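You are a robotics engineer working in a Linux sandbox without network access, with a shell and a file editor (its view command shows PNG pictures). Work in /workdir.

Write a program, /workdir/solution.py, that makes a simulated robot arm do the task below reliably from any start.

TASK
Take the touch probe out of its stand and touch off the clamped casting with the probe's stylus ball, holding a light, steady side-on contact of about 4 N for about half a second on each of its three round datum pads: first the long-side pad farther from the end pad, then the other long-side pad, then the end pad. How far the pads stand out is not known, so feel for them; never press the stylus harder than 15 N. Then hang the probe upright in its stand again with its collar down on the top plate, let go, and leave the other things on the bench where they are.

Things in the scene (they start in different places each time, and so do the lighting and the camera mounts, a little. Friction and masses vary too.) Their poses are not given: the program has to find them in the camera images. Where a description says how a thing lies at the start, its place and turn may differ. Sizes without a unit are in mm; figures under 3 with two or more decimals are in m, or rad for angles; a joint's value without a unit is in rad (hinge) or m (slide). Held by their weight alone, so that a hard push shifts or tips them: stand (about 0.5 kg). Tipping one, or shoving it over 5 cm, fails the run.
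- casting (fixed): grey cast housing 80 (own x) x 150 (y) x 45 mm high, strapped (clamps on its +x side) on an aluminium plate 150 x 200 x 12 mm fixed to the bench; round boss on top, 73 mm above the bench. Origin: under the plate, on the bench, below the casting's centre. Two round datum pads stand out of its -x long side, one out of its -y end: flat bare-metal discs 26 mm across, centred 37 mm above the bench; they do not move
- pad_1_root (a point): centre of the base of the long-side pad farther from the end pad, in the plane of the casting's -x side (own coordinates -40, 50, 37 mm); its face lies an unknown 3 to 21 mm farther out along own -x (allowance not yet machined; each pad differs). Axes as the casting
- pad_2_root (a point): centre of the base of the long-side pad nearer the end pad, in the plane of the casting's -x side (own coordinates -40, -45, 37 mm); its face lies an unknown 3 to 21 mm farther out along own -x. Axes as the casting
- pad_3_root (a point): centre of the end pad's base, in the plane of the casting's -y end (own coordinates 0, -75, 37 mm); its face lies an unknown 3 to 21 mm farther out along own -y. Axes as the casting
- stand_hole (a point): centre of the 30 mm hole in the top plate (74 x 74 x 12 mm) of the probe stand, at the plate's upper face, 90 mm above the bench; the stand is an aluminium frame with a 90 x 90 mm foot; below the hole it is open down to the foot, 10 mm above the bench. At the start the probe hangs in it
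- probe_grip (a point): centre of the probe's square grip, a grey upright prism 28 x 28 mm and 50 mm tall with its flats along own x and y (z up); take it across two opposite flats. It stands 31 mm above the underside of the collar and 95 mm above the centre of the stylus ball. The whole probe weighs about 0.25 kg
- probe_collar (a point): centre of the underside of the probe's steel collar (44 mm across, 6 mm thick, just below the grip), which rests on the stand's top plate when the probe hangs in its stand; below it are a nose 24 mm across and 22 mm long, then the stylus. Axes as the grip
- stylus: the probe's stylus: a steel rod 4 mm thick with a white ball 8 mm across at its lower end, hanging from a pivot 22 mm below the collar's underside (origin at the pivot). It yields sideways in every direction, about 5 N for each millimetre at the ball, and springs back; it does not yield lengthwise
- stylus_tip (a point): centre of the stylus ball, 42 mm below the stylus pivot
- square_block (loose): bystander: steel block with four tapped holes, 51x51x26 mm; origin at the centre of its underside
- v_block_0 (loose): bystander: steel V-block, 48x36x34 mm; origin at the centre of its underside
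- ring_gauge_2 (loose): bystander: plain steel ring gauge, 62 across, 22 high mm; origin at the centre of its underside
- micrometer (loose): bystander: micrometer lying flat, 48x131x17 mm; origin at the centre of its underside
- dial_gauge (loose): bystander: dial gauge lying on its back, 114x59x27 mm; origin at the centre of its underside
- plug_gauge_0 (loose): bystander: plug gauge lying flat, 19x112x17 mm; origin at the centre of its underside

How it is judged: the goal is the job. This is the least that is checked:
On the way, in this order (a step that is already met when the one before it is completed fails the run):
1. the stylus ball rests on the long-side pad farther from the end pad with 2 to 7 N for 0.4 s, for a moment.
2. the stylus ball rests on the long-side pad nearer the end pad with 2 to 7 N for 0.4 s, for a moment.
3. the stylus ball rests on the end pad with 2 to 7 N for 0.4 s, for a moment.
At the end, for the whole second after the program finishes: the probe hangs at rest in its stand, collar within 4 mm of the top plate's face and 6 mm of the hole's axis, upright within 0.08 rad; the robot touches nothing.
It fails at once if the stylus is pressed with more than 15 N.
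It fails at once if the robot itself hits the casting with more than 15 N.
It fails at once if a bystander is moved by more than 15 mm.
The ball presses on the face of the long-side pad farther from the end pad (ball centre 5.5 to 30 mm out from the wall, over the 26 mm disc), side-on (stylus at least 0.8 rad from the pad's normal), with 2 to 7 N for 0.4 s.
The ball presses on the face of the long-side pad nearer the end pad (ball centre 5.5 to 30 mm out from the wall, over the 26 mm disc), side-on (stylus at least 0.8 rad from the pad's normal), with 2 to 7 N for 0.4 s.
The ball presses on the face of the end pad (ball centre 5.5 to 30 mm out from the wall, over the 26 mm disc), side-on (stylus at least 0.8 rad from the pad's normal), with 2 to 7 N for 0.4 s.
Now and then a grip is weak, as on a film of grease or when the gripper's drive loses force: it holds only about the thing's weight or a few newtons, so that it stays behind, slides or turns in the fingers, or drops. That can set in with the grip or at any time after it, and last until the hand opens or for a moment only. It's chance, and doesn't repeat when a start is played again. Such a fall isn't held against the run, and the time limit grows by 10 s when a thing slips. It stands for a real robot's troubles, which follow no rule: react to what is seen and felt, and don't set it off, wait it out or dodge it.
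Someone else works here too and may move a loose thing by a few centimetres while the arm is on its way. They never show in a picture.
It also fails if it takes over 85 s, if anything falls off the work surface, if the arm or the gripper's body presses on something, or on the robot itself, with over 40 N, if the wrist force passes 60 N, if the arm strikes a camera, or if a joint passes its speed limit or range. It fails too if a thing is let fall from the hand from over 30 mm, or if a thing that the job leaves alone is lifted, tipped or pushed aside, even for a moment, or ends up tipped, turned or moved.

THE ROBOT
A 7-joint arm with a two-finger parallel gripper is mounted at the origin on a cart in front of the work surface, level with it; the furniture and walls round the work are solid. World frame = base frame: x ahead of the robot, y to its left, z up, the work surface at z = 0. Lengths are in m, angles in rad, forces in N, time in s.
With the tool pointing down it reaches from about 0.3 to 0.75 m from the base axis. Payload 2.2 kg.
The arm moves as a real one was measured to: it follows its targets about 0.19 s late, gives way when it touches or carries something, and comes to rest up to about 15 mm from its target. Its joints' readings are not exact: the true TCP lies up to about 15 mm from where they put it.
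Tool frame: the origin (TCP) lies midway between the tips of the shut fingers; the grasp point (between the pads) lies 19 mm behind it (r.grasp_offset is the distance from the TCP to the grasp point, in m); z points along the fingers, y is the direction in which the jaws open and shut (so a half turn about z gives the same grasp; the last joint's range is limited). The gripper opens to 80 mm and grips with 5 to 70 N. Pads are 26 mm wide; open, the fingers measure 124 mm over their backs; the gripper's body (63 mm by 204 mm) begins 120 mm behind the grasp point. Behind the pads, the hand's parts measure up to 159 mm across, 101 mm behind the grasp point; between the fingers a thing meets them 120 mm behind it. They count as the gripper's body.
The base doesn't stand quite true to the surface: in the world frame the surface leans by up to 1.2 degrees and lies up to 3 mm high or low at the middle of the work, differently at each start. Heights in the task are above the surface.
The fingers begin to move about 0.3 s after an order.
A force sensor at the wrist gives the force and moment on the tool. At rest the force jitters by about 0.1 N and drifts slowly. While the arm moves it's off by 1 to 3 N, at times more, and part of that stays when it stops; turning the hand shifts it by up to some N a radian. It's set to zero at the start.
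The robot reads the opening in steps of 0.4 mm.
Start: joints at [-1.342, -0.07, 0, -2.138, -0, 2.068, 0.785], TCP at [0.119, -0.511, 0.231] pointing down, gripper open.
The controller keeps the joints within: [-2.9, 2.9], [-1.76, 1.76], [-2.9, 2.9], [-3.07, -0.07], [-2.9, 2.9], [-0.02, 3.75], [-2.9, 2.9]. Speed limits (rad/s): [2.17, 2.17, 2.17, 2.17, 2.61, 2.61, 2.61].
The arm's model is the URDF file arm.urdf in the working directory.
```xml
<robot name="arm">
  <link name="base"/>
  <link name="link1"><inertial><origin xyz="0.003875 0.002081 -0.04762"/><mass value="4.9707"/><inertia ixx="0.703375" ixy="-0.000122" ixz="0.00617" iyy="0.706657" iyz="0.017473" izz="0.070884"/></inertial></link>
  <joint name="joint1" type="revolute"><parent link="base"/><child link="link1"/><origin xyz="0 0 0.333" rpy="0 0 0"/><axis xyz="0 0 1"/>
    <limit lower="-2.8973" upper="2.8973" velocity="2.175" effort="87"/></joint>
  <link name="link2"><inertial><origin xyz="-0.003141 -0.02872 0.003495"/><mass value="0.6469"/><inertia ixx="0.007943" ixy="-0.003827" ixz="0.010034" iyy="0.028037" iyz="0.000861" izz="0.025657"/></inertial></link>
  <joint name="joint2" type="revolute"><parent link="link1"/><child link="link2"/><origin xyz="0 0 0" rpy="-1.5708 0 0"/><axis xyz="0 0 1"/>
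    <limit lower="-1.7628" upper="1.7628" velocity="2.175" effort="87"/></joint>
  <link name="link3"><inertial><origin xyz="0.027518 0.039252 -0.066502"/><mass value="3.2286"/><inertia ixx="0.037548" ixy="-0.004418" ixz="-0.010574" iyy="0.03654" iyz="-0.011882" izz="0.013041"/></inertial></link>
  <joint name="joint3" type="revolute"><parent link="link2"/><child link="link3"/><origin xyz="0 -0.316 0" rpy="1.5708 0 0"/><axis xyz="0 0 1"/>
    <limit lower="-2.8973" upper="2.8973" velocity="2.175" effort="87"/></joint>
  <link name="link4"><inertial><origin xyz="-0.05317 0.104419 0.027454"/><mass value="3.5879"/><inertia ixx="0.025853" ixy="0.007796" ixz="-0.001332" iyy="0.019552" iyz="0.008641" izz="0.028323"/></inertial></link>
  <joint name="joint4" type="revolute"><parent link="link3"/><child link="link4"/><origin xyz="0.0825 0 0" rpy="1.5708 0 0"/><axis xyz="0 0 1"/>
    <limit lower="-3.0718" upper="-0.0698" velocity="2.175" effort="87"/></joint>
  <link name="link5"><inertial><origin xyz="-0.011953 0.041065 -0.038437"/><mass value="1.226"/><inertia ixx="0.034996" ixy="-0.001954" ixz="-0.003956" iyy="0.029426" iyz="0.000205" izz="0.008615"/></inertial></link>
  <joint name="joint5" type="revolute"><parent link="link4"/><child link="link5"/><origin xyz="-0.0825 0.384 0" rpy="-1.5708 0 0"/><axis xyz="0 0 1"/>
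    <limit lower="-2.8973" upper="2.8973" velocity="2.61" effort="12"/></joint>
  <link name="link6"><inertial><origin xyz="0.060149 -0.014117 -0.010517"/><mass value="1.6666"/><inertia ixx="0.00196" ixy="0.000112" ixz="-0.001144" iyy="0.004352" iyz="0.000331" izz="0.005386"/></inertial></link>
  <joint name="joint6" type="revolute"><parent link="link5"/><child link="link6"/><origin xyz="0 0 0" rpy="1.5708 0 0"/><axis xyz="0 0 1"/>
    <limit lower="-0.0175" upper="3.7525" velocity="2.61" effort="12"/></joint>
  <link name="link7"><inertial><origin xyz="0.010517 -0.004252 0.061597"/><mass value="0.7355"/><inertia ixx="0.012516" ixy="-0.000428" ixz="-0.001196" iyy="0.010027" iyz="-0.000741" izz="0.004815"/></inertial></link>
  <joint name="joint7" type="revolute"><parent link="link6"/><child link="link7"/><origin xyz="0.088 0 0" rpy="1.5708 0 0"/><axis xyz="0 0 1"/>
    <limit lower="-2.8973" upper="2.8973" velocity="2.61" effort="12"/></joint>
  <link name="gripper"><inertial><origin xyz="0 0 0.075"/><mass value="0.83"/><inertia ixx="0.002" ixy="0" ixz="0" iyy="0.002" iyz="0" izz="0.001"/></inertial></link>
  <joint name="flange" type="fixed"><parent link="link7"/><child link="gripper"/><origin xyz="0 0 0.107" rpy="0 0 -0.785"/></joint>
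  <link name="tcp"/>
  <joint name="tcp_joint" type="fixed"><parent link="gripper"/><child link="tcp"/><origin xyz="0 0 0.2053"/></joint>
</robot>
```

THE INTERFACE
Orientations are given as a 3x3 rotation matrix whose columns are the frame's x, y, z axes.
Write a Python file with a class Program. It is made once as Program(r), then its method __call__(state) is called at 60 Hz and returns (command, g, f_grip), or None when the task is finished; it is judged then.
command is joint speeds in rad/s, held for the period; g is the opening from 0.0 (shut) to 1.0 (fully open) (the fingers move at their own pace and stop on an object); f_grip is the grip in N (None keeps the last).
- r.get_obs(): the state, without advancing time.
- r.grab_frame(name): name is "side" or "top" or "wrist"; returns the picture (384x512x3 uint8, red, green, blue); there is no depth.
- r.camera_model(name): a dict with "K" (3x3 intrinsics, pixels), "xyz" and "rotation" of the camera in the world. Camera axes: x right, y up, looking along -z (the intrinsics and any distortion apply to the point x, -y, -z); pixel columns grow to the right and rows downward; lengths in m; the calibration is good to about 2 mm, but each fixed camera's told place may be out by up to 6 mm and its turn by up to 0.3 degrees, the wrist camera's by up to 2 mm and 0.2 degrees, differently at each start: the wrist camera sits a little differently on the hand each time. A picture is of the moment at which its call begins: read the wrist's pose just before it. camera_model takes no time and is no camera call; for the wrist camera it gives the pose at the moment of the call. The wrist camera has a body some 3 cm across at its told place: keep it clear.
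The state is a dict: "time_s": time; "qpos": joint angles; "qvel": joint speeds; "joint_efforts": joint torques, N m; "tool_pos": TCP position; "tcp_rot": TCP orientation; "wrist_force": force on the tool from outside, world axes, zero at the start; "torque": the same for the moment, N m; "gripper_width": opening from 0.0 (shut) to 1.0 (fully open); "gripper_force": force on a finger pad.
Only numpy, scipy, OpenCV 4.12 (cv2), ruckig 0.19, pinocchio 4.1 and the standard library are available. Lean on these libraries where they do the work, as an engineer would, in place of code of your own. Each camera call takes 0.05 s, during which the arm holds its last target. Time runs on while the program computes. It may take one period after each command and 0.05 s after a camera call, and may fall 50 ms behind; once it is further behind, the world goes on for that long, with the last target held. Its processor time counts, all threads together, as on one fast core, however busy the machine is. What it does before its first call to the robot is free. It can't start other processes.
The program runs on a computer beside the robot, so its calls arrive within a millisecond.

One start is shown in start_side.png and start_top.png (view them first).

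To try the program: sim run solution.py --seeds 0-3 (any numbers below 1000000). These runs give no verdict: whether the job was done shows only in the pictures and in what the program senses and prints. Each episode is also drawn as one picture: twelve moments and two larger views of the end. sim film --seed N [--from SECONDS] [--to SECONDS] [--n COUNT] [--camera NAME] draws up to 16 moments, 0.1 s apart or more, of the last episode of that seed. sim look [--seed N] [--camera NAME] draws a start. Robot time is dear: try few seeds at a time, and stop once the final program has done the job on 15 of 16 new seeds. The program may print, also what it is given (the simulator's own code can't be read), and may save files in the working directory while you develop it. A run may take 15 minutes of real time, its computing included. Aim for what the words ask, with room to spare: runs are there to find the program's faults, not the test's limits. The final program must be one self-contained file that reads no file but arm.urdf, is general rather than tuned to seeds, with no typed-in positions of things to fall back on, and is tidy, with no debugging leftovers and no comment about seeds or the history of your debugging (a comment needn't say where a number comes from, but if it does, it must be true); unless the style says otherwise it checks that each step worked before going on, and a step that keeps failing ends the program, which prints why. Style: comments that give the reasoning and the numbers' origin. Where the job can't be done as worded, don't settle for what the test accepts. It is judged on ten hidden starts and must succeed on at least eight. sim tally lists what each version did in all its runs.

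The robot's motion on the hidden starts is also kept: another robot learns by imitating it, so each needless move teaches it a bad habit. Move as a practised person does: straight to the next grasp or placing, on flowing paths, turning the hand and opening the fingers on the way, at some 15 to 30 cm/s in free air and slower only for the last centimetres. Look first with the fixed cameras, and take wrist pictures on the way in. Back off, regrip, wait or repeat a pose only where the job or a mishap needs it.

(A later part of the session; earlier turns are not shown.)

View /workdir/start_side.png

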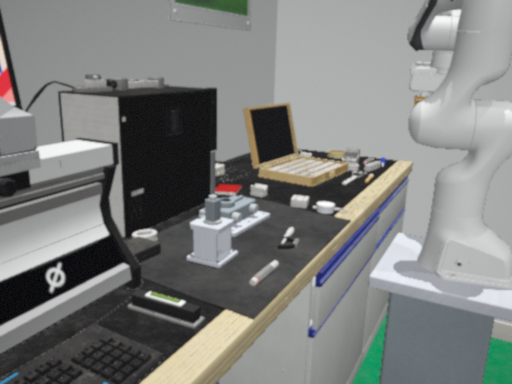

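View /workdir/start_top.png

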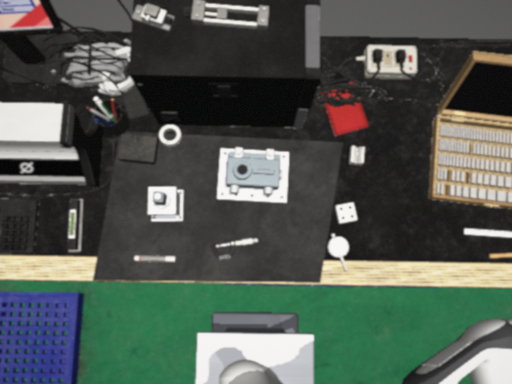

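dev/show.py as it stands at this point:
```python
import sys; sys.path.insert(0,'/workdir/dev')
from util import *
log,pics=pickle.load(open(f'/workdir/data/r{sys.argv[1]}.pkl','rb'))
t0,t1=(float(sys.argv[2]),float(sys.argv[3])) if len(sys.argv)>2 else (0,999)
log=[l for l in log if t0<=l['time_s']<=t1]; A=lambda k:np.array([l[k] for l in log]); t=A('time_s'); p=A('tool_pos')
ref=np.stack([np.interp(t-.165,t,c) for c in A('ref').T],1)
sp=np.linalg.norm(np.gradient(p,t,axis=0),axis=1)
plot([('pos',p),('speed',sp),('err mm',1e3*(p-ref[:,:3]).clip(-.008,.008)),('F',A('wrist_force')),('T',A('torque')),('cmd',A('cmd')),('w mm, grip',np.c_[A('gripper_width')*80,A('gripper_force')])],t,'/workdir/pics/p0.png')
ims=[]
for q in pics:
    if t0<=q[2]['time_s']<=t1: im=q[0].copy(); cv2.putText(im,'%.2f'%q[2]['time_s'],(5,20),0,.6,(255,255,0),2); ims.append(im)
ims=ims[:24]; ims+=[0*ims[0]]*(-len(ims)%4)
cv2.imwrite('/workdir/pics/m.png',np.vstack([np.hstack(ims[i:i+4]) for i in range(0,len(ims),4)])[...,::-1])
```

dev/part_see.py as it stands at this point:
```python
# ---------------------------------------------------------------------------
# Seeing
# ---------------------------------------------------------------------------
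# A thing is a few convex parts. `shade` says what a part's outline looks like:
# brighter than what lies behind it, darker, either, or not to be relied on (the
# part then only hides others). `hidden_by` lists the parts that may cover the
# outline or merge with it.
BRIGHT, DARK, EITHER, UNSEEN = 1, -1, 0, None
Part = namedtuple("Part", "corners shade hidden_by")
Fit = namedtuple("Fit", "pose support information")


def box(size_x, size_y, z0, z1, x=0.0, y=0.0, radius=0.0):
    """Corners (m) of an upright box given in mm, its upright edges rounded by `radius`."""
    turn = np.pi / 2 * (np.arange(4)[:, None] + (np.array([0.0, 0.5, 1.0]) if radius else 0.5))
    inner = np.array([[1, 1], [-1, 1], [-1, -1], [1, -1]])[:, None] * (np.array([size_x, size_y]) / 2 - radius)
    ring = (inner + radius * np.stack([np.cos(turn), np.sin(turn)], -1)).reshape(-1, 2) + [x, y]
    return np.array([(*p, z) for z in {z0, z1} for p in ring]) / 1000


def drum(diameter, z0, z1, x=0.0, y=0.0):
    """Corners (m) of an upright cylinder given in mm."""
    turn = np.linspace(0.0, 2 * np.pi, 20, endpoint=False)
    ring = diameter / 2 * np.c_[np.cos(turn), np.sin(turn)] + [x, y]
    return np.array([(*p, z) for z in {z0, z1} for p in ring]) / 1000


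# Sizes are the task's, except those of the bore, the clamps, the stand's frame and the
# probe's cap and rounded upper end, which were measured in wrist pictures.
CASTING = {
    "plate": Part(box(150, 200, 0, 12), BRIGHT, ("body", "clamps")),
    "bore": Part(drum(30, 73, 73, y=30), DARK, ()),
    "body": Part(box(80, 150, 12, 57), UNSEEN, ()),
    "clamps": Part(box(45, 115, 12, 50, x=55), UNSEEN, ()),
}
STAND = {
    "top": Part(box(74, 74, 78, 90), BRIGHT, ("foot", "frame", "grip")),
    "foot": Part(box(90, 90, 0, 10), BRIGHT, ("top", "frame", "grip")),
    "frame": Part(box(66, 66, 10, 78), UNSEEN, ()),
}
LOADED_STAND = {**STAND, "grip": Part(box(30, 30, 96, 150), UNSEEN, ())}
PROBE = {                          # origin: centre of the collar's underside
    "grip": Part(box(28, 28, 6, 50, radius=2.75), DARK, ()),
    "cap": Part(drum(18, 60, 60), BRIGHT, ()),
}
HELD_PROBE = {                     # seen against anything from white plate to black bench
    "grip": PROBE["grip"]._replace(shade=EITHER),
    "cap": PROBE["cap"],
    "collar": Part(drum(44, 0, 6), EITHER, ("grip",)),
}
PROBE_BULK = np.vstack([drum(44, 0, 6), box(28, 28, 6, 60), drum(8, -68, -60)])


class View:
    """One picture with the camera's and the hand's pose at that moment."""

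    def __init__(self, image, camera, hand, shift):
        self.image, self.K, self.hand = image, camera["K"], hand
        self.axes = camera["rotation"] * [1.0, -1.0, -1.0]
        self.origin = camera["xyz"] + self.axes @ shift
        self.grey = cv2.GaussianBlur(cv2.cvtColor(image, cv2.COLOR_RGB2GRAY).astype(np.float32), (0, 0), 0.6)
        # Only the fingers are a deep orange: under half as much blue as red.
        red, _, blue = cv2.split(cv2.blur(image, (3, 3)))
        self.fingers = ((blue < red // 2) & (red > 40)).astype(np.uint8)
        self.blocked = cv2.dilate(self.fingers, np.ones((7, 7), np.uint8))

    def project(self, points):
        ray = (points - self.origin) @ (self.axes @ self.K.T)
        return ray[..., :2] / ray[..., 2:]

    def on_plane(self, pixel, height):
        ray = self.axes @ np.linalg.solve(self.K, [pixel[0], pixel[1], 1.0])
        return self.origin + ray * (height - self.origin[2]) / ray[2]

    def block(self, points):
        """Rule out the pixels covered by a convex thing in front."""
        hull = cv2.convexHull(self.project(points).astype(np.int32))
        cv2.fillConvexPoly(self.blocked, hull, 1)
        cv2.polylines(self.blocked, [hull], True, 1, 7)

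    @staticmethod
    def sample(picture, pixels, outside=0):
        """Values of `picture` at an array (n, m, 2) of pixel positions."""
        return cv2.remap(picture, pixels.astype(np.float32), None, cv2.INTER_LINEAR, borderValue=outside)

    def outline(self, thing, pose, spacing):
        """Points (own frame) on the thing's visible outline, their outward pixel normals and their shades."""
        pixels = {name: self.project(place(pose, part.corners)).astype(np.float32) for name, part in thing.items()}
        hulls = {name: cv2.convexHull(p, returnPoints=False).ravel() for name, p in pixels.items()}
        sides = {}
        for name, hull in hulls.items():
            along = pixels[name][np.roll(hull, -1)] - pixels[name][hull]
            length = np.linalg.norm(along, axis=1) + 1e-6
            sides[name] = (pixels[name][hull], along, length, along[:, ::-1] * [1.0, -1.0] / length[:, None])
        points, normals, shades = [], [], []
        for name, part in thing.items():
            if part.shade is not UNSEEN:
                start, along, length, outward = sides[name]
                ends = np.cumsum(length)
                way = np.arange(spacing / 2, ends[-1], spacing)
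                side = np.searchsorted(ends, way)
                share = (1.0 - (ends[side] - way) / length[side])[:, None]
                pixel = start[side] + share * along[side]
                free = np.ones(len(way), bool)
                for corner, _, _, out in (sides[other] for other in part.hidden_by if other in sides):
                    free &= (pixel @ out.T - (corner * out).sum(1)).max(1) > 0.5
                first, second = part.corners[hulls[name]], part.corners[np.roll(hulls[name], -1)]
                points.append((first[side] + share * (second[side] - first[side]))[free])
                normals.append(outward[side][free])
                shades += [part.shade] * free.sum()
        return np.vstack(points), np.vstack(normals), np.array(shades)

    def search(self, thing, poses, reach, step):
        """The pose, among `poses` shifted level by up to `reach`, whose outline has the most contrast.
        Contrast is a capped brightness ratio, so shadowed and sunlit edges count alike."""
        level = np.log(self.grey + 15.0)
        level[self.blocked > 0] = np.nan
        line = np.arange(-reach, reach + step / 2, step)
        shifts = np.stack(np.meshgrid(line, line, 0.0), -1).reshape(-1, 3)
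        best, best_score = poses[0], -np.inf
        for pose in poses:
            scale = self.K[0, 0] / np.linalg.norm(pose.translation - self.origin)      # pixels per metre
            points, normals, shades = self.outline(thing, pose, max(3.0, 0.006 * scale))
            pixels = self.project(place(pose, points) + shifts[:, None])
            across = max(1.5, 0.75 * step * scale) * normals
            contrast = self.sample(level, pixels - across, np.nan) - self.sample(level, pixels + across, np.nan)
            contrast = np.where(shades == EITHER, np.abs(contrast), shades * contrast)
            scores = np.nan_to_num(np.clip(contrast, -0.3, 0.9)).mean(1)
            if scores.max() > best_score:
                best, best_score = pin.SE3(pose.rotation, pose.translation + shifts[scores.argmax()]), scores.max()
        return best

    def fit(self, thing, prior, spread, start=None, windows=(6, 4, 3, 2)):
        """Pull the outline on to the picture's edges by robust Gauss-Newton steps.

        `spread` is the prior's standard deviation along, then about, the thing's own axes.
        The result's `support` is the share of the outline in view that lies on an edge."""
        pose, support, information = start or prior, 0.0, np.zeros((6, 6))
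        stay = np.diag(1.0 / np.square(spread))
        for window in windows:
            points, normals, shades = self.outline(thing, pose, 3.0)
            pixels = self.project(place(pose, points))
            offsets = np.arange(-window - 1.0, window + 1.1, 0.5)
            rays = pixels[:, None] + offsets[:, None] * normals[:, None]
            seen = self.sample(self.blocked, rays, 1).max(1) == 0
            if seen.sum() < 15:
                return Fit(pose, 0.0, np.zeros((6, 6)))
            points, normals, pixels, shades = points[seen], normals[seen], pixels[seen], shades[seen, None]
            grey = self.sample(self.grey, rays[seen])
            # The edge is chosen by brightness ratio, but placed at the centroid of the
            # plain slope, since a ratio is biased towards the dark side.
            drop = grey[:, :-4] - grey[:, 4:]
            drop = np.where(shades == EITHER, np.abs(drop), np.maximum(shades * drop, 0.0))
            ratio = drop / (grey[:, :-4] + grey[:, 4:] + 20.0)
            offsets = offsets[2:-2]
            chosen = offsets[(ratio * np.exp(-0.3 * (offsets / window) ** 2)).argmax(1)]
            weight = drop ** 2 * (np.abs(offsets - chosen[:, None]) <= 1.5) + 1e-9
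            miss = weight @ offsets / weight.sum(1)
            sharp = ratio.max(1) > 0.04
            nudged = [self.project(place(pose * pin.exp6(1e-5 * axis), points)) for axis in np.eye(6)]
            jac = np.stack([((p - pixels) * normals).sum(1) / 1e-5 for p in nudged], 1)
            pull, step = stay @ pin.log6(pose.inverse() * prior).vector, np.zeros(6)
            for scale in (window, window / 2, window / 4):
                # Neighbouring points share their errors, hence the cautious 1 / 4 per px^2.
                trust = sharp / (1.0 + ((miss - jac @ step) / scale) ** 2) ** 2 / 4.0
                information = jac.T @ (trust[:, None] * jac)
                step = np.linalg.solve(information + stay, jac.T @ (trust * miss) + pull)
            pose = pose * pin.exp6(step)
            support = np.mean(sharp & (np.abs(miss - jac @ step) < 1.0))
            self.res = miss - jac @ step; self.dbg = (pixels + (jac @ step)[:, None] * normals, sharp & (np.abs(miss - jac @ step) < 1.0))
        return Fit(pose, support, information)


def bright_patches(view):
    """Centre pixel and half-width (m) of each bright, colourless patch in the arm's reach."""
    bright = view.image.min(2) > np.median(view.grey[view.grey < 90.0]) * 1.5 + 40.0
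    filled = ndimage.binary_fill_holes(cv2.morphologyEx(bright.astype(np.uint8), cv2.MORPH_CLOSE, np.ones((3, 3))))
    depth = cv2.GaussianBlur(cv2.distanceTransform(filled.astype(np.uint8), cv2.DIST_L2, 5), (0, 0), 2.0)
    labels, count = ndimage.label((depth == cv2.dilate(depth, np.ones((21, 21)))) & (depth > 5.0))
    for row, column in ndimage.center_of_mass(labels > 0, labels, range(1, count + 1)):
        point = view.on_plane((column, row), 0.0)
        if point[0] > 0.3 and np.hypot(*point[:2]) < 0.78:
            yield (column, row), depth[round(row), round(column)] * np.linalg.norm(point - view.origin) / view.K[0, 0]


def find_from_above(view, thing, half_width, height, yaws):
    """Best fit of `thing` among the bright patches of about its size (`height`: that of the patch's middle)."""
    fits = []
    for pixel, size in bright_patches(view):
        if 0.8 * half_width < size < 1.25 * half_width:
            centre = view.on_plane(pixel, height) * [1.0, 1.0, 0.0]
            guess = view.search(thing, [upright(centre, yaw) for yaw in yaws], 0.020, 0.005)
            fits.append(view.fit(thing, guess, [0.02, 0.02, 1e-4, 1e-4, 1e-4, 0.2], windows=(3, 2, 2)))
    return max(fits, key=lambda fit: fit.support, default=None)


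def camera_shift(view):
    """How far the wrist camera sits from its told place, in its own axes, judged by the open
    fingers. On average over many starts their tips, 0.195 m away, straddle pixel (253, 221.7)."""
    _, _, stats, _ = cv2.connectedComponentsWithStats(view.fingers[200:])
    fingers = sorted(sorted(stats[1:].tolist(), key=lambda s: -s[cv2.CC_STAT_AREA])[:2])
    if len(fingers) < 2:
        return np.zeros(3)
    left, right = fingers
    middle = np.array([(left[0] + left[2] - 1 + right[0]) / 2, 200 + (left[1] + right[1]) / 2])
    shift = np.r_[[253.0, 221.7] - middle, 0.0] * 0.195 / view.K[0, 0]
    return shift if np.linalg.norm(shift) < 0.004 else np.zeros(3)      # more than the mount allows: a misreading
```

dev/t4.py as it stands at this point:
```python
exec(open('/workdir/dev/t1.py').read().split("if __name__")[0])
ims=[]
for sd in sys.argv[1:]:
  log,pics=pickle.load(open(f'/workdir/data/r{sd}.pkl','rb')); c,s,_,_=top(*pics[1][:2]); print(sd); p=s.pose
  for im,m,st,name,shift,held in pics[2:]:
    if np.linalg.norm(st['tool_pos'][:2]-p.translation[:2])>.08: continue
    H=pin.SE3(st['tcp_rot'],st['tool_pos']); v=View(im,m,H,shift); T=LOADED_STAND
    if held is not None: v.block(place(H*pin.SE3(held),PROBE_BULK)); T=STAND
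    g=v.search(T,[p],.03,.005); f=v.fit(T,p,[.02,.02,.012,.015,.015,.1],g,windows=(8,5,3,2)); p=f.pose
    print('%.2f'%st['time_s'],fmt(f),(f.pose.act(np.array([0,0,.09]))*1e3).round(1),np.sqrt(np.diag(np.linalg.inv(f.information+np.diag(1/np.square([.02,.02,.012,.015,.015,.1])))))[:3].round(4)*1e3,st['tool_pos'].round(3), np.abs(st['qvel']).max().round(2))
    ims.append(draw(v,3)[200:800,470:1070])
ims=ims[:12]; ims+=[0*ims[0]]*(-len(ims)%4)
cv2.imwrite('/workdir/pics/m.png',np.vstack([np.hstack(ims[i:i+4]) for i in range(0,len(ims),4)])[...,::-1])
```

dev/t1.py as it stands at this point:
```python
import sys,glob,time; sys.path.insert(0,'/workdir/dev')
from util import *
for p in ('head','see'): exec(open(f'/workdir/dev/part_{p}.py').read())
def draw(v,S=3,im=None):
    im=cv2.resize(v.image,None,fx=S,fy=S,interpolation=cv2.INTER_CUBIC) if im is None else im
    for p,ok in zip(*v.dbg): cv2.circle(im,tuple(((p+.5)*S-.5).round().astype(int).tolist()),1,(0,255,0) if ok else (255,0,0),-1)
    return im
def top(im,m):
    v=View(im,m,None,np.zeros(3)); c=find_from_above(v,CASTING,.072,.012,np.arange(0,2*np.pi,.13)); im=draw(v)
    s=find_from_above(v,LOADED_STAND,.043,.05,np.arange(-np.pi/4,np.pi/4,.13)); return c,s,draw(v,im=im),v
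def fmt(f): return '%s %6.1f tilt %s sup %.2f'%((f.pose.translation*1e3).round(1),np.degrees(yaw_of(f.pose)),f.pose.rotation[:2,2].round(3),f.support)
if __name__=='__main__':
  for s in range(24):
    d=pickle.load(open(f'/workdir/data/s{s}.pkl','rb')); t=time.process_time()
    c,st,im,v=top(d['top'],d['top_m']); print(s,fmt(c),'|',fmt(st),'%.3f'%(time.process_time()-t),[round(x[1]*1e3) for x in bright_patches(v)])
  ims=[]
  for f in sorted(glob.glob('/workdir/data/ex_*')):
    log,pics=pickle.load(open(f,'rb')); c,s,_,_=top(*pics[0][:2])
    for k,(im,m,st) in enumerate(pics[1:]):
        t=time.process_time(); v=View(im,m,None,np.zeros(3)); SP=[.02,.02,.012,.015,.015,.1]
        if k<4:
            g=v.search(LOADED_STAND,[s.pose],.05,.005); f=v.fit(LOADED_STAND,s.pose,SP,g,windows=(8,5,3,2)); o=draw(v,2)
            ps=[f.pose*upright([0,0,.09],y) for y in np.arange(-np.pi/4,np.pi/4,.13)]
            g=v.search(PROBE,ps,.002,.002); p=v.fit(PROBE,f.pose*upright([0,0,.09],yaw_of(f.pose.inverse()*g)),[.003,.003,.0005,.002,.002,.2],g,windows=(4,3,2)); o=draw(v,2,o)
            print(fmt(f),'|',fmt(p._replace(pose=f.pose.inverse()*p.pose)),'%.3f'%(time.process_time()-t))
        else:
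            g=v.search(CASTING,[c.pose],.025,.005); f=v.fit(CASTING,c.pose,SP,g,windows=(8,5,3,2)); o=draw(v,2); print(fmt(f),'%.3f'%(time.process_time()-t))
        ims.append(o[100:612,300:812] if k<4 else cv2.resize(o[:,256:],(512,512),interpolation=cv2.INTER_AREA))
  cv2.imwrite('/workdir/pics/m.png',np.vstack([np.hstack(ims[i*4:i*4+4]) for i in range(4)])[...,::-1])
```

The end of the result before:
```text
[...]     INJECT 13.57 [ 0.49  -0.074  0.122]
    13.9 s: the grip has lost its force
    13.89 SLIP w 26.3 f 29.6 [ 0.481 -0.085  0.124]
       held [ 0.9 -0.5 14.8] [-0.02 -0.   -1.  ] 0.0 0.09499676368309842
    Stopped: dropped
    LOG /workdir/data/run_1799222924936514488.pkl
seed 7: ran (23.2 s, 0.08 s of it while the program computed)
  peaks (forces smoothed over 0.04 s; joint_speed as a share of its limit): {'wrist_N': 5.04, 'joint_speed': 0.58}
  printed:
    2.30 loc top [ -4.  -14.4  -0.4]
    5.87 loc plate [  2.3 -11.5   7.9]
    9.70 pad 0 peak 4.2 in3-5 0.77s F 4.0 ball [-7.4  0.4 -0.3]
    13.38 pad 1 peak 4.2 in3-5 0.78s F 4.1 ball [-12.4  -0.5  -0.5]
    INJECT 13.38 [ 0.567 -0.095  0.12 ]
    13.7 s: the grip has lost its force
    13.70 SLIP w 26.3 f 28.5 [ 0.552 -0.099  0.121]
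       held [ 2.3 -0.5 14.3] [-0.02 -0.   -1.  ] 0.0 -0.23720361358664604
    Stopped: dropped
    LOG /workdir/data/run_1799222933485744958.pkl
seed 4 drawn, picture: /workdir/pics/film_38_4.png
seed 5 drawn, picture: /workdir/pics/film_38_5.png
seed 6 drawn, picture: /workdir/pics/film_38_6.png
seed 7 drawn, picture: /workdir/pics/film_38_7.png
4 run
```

```bash
cd /workdir; for s in 4 5 6 7; do cp data/r$s.pkl data/drop$s.pkl; done; python3 - <<'E'
import pickle,cv2,numpy as np
rows=[]
for s in (4,6,7):
    log,p=pickle.load(open(f'/workdir/data/r{s}.pkl','rb'))
    rows.append(np.hstack([p[-4][0],cv2.resize(p[-3][0][150:294,130:322],(512,384),interpolation=cv2.INTER_CUBIC),p[-2][0],cv2.resize(p[-1][0][120:264,170:362],(512,384),interpolation=cv2.INTER_CUBIC)]))
log,p=pickle.load(open(f'/workdir/data/r5.pkl','rb')); rows.append(np.hstack([q[0] for q in p[-6:-2]])); print([q[2]['time_s'] for q in p])
cv2.imwrite('/workdir/pics/m2.png',np.vstack(rows)[...,::-1])
E
python3 dev/show.py 5 12 20
```

View /workdir/pics/m2.png

View /workdir/pics/p0.png

```text
[0.0, 0.05, 3.475, 4.0083, 5.0083, 5.625, 6.7417, 7.3083, 10.075, 11.3083, 12.975, 14.925, 15.5583, 16.3917, 17.2917]
```

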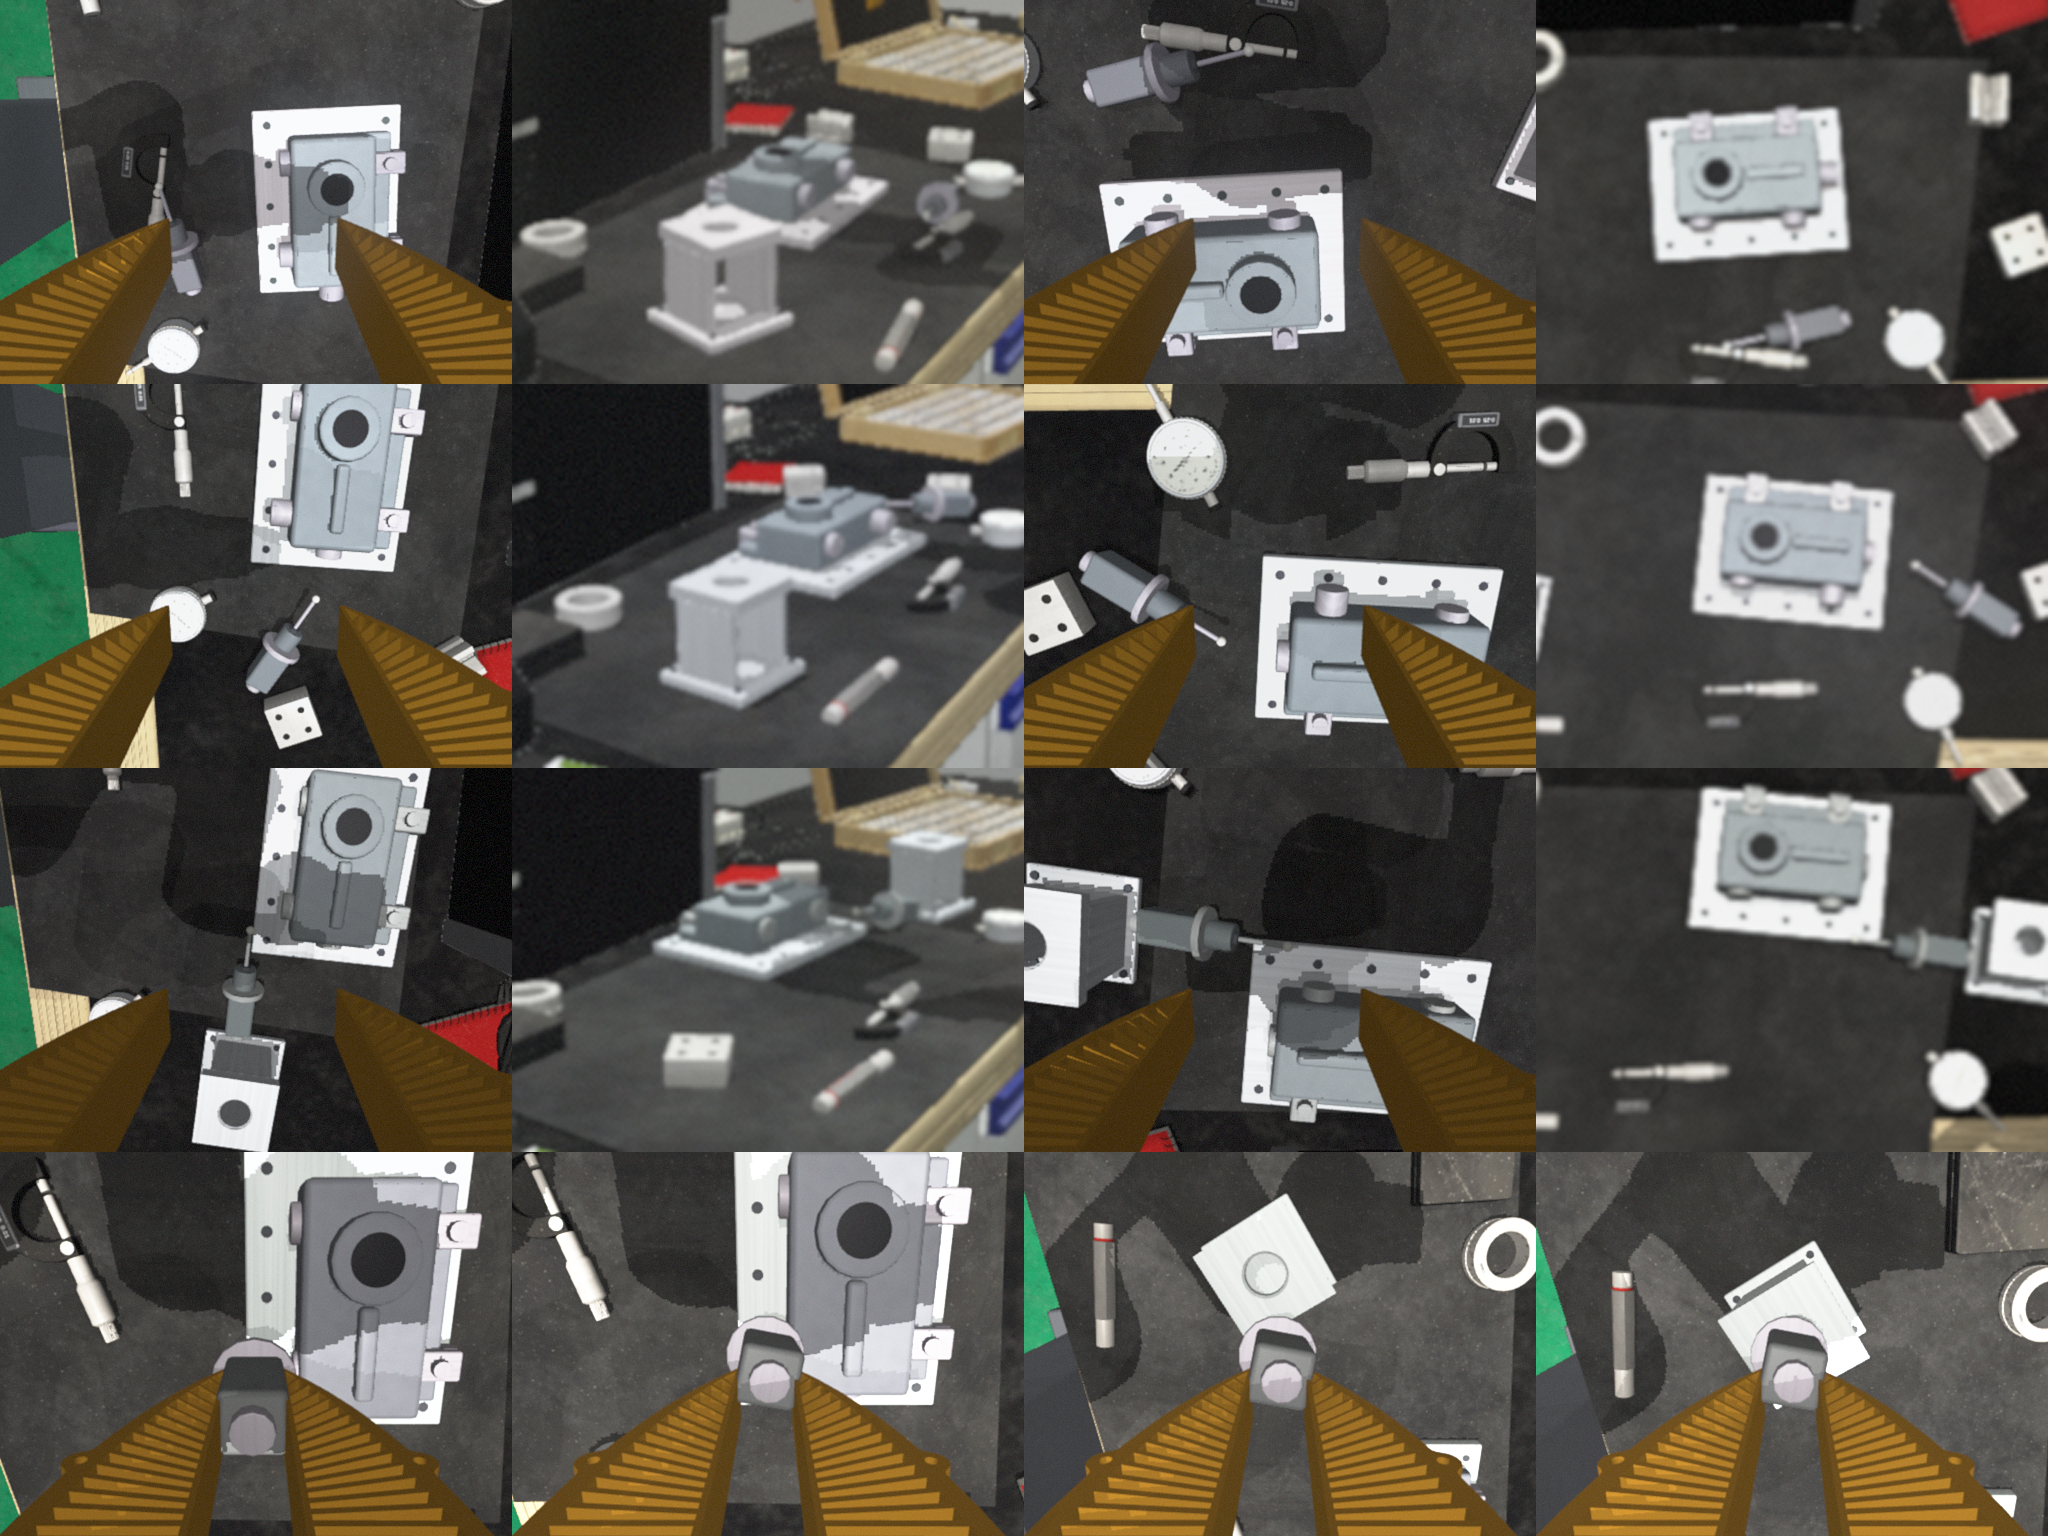

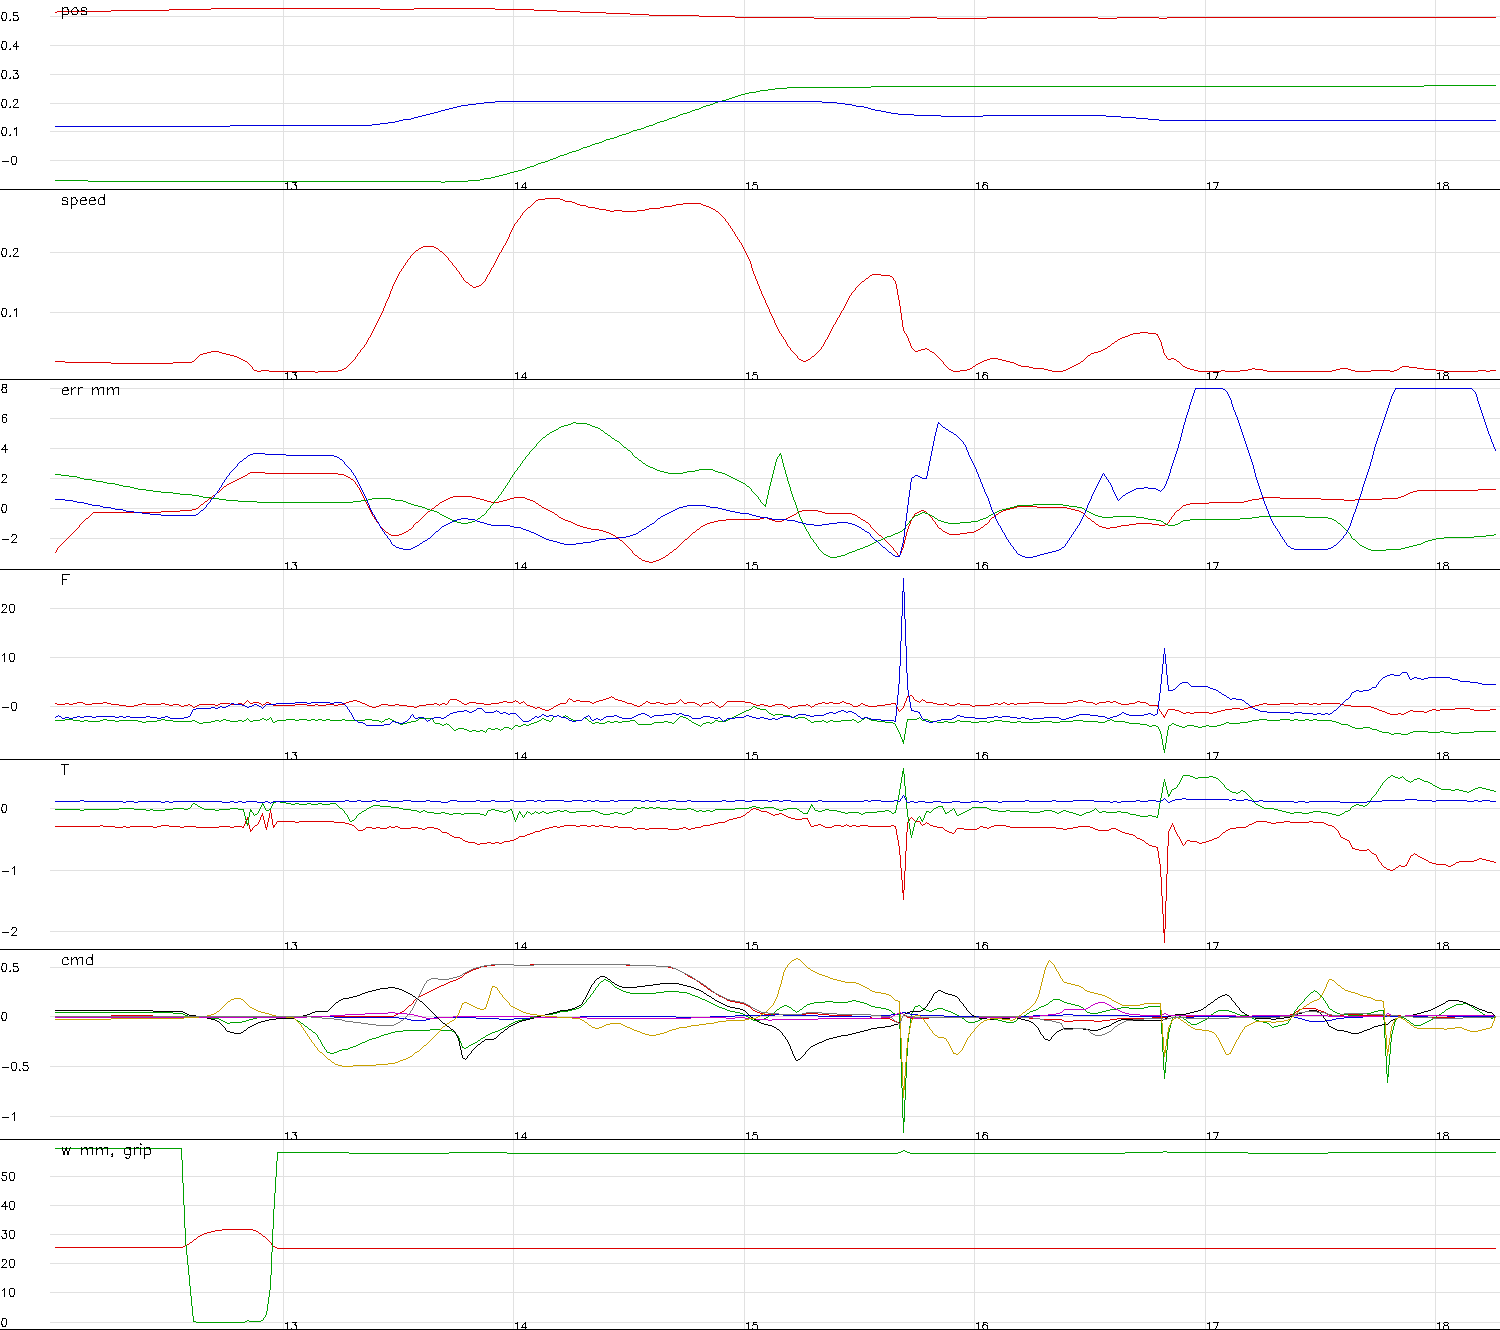

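```bash
cd /workdir; python3 - <<'E'
s=open('dev/part_see.py').read()
def rep(a,b):
    global s
    assert a in s,a
    s=s.replace(a,b)
rep('"pose support information"','"pose support in_view"')
rep("pose, support, information = start or prior, 0.0, np.zeros((6, 6))","pose = prior if start is None else start")
rep("return Fit(pose, 0.0, np.zeros((6, 6)))","return Fit(pose, 0.0, 0.0)")
rep("return Fit(pose, support, information)","return Fit(pose, support, seen.mean())")
rep("""The result's `support` is the share of the outline in view that lies on an edge.""","""Of the outline, the share `in_view` is not covered; of that, the share `support` lies on an edge.""")
rep("PROBE_BULK =",'''SIDE_PROBE = {                     # seen from the side, where all its parts show
    "grip": Part(box(28, 28, 6, 50, radius=2.75), EITHER, ("collar", "cap")),
    "cap": Part(drum(18, 50, 60), EITHER, ("grip",)),
    "collar": Part(drum(44, 0, 6), EITHER, ("grip", "nose")),
    "nose": Part(drum(24, -20, 0), EITHER, ("collar", "rod")),
    "rod": Part(drum(4, -61, -20), EITHER, ("nose", "ball", "collar")),
    "ball": Part(np.vstack([drum(8, -65.5, -62.5), drum(4, -67.7, -60.3)]), EITHER, ("rod", "collar")),
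}
PROBE_BULK =''')
rep("def camera_shift",'''def lying(point, yaw):
    """A probe at rest on collar rim and grip end, its stylus pointing along `yaw`."""
    return pin.SE3(rot_z(yaw) @ rot_y(-np.pi / 2 - 0.17), np.array(point, float))      # 8 mm of fall in 47 mm


def find_lying(view, centre, reach):
    """Best fit of a fallen probe whose collar is within `reach` of `centre`, or None."""
    fits = []
    for yaw in np.arange(0.0, 2 * np.pi, 0.13):
        guess = view.search(SIDE_PROBE, [lying(centre, yaw)], reach, 0.005)
        fits.append(view.fit(SIDE_PROBE, guess, LYING_SPREAD, windows=(5, 3, 2)))
    return max((fit for fit in fits if fit.in_view > 0.7), key=lambda fit: fit.support, default=None)


def camera_shift''')
rep("class View:","LYING_SPREAD = [0.008, 0.01, 0.01, 0.15, 0.08, 0.1]      # a lying probe's own x points up\n\n\nclass View:")
s=s.replace("-60)])\n\n\nLYING","-60)])\nLYING")
open('dev/part_see.py','w').write(s)
E
cat > dev/t5.py <<'E'
exec(open('/workdir/dev/t1.py').read().split("if __name__")[0])
ims=[]
for sd in (4,6,7):
  log,pics=pickle.load(open(f'/workdir/data/drop{sd}.pkl','rb'))
  for im,m,st,name,shift,held in (pics[-4],pics[-2]):
    H=pin.SE3(st['tcp_rot'],st['tool_pos']); v=View(im,m,H,shift); t=time.process_time(); c=np.r_[st['tool_pos'][:2],.028]
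    f=find_lying(v,c,.18); t=time.process_time()-t
    al=[v.fit(SIDE_PROBE,v.search(SIDE_PROBE,[lying(c,y)],.18,.005),LYING_SPREAD,windows=(5,3,2)) for y in np.arange(0,6.28,.13)]
    print(sd,(f.pose.translation*1e3).round(1),f.pose.rotation[:,2].round(2),'%.2f %.2f t %.2f'%(f.support,f.in_view,t),sorted([(round(float(a.support),2),round(float(a.in_view),2),int(1e3*np.linalg.norm(a.pose.translation-f.pose.translation))) for a in al])[::-1][:7])
    v.fit(SIDE_PROBE,f.pose,LYING_SPREAD,windows=(2,)); o=draw(v,4); u=(v.project(f.pose.translation)*4).astype(int).clip(330,[2048-330,1536-330]); ims.append(o[u[1]-330:u[1]+330,u[0]-330:u[0]+330])
log,pics=pickle.load(open(f'/workdir/data/drop5.pkl','rb'))
for im,m,st,name,shift,held in pics[10:13]:
    H=pin.SE3(st['tcp_rot'],st['tool_pos']); v=View(im,m,H,shift); level=H*pin.SE3(held); pads=upright(.032*UP,0); t=time.process_time()
    R=[]
    for slide in np.arange(-.004,.037,.005):
        poses=[level*pads*pin.SE3(rot_y(p),np.zeros(3))*upright(-slide*UP,0)*pads.inverse() for p in np.arange(-.4,.41,.1)]
        R.append(v.fit(HELD_PROBE,v.search(HELD_PROBE,poses,.004,.002),[.004,.003,.006,.05,.08,.15],windows=(8,5,3,2)))
    f=max(R,key=lambda f:f.support); r=H.inverse()*f.pose; print(np.round([a.support for a in R],2),(r.translation*1e3).round(1),r.rotation[:,2].round(2),time.process_time()-t)
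    v.fit(HELD_PROBE,f.pose,[.001]*6,windows=(2,)); ims.append(draw(v,4)[600:1260,700:1360])
cv2.imwrite('/workdir/pics/m.png',np.vstack([np.hstack(ims[i:i+3]) for i in range(0,9,3)])[...,::-1])
E
OMP_NUM_THREADS=1 python3 dev/t5.py
```

View /workdir/pics/m.png

```text
4 [521.6 -41.1  26.5] [-0.2  -0.96 -0.2 ] 0.42 1.00 t 1.24 [(0.43, 0.69, 109), (0.42, 1.0, 0), (0.38, 1.0, 148), (0.38, 1.0, 42), (0.38, 0.99, 42), (0.38, 0.86, 104), (0.37, 1.0, 125)]
4 [415.2 -36.9  26.1] [ 0.25 -0.95 -0.16] 0.52 1.00 t 1.26 [(0.52, 1.0, 0), (0.46, 1.0, 120), (0.4, 0.89, 106), (0.36, 0.9, 48), (0.35, 1.0, 101), (0.35, 0.96, 108), (0.34, 1.0, 109)]
6 [ 502.6 -224.    29.6] [-0.51 -0.85 -0.13] 0.91 1.00 t 1.34 [(0.91, 1.0, 0), (0.91, 1.0, 0), (0.77, 1.0, 0), (0.46, 0.85, 22), (0.44, 0.88, 45), (0.42, 1.0, 76), (0.4, 1.0, 35)]
6 [ 503.5 -225.5   26.4] [-0.49 -0.86 -0.17] 0.84 0.75 t 1.29 [(0.84, 0.75, 0), (0.63, 0.72, 6), (0.49, 0.84, 6), (0.41, 1.0, 112), (0.41, 1.0, 107), (0.41, 0.82, 71), (0.4, 0.89, 67)]
7 [ 531.  -186.2   24.2] [-0.12 -0.97 -0.19] 0.84 1.00 t 1.07 [(0.84, 1.0, 0), (0.44, 1.0, 204), (0.39, 1.0, 77), (0.38, 1.0, 151), (0.38, 1.0, 119), (0.37, 1.0, 117), (0.37, 1.0, 97)]
7 [ 534.4 -181.9   22.8] [-0.11 -0.97 -0.2 ] 0.78 1.00 t 1.13 [(0.78, 1.0, 0), (0.74, 1.0, 0), (0.41, 1.0, 159), (0.37, 1.0, 37), (0.36, 0.85, 150), (0.35, 1.0, 79), (0.34, 1.0, 38)]
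[0.28 0.35 0.38 0.41 0.45 0.45 0.46 0.51 0.83] [ 6.7 -1.8 44. ] [ 0.06  0.05 -1.  ] 0.07236701200000084
[0.19 0.32 0.3  0.26 0.49 0.55 0.66 0.92 0.4 ] [ 6.6 -1.6 43.4] [ 0.06  0.05 -1.  ] 0.06969346300000012
[0.24 0.26 0.33 0.33 0.52 0.29 0.33 0.86 0.84] [ 6.7 -1.9 43.1] [ 0.06  0.06 -1.  ] 0.06780421299999873
```

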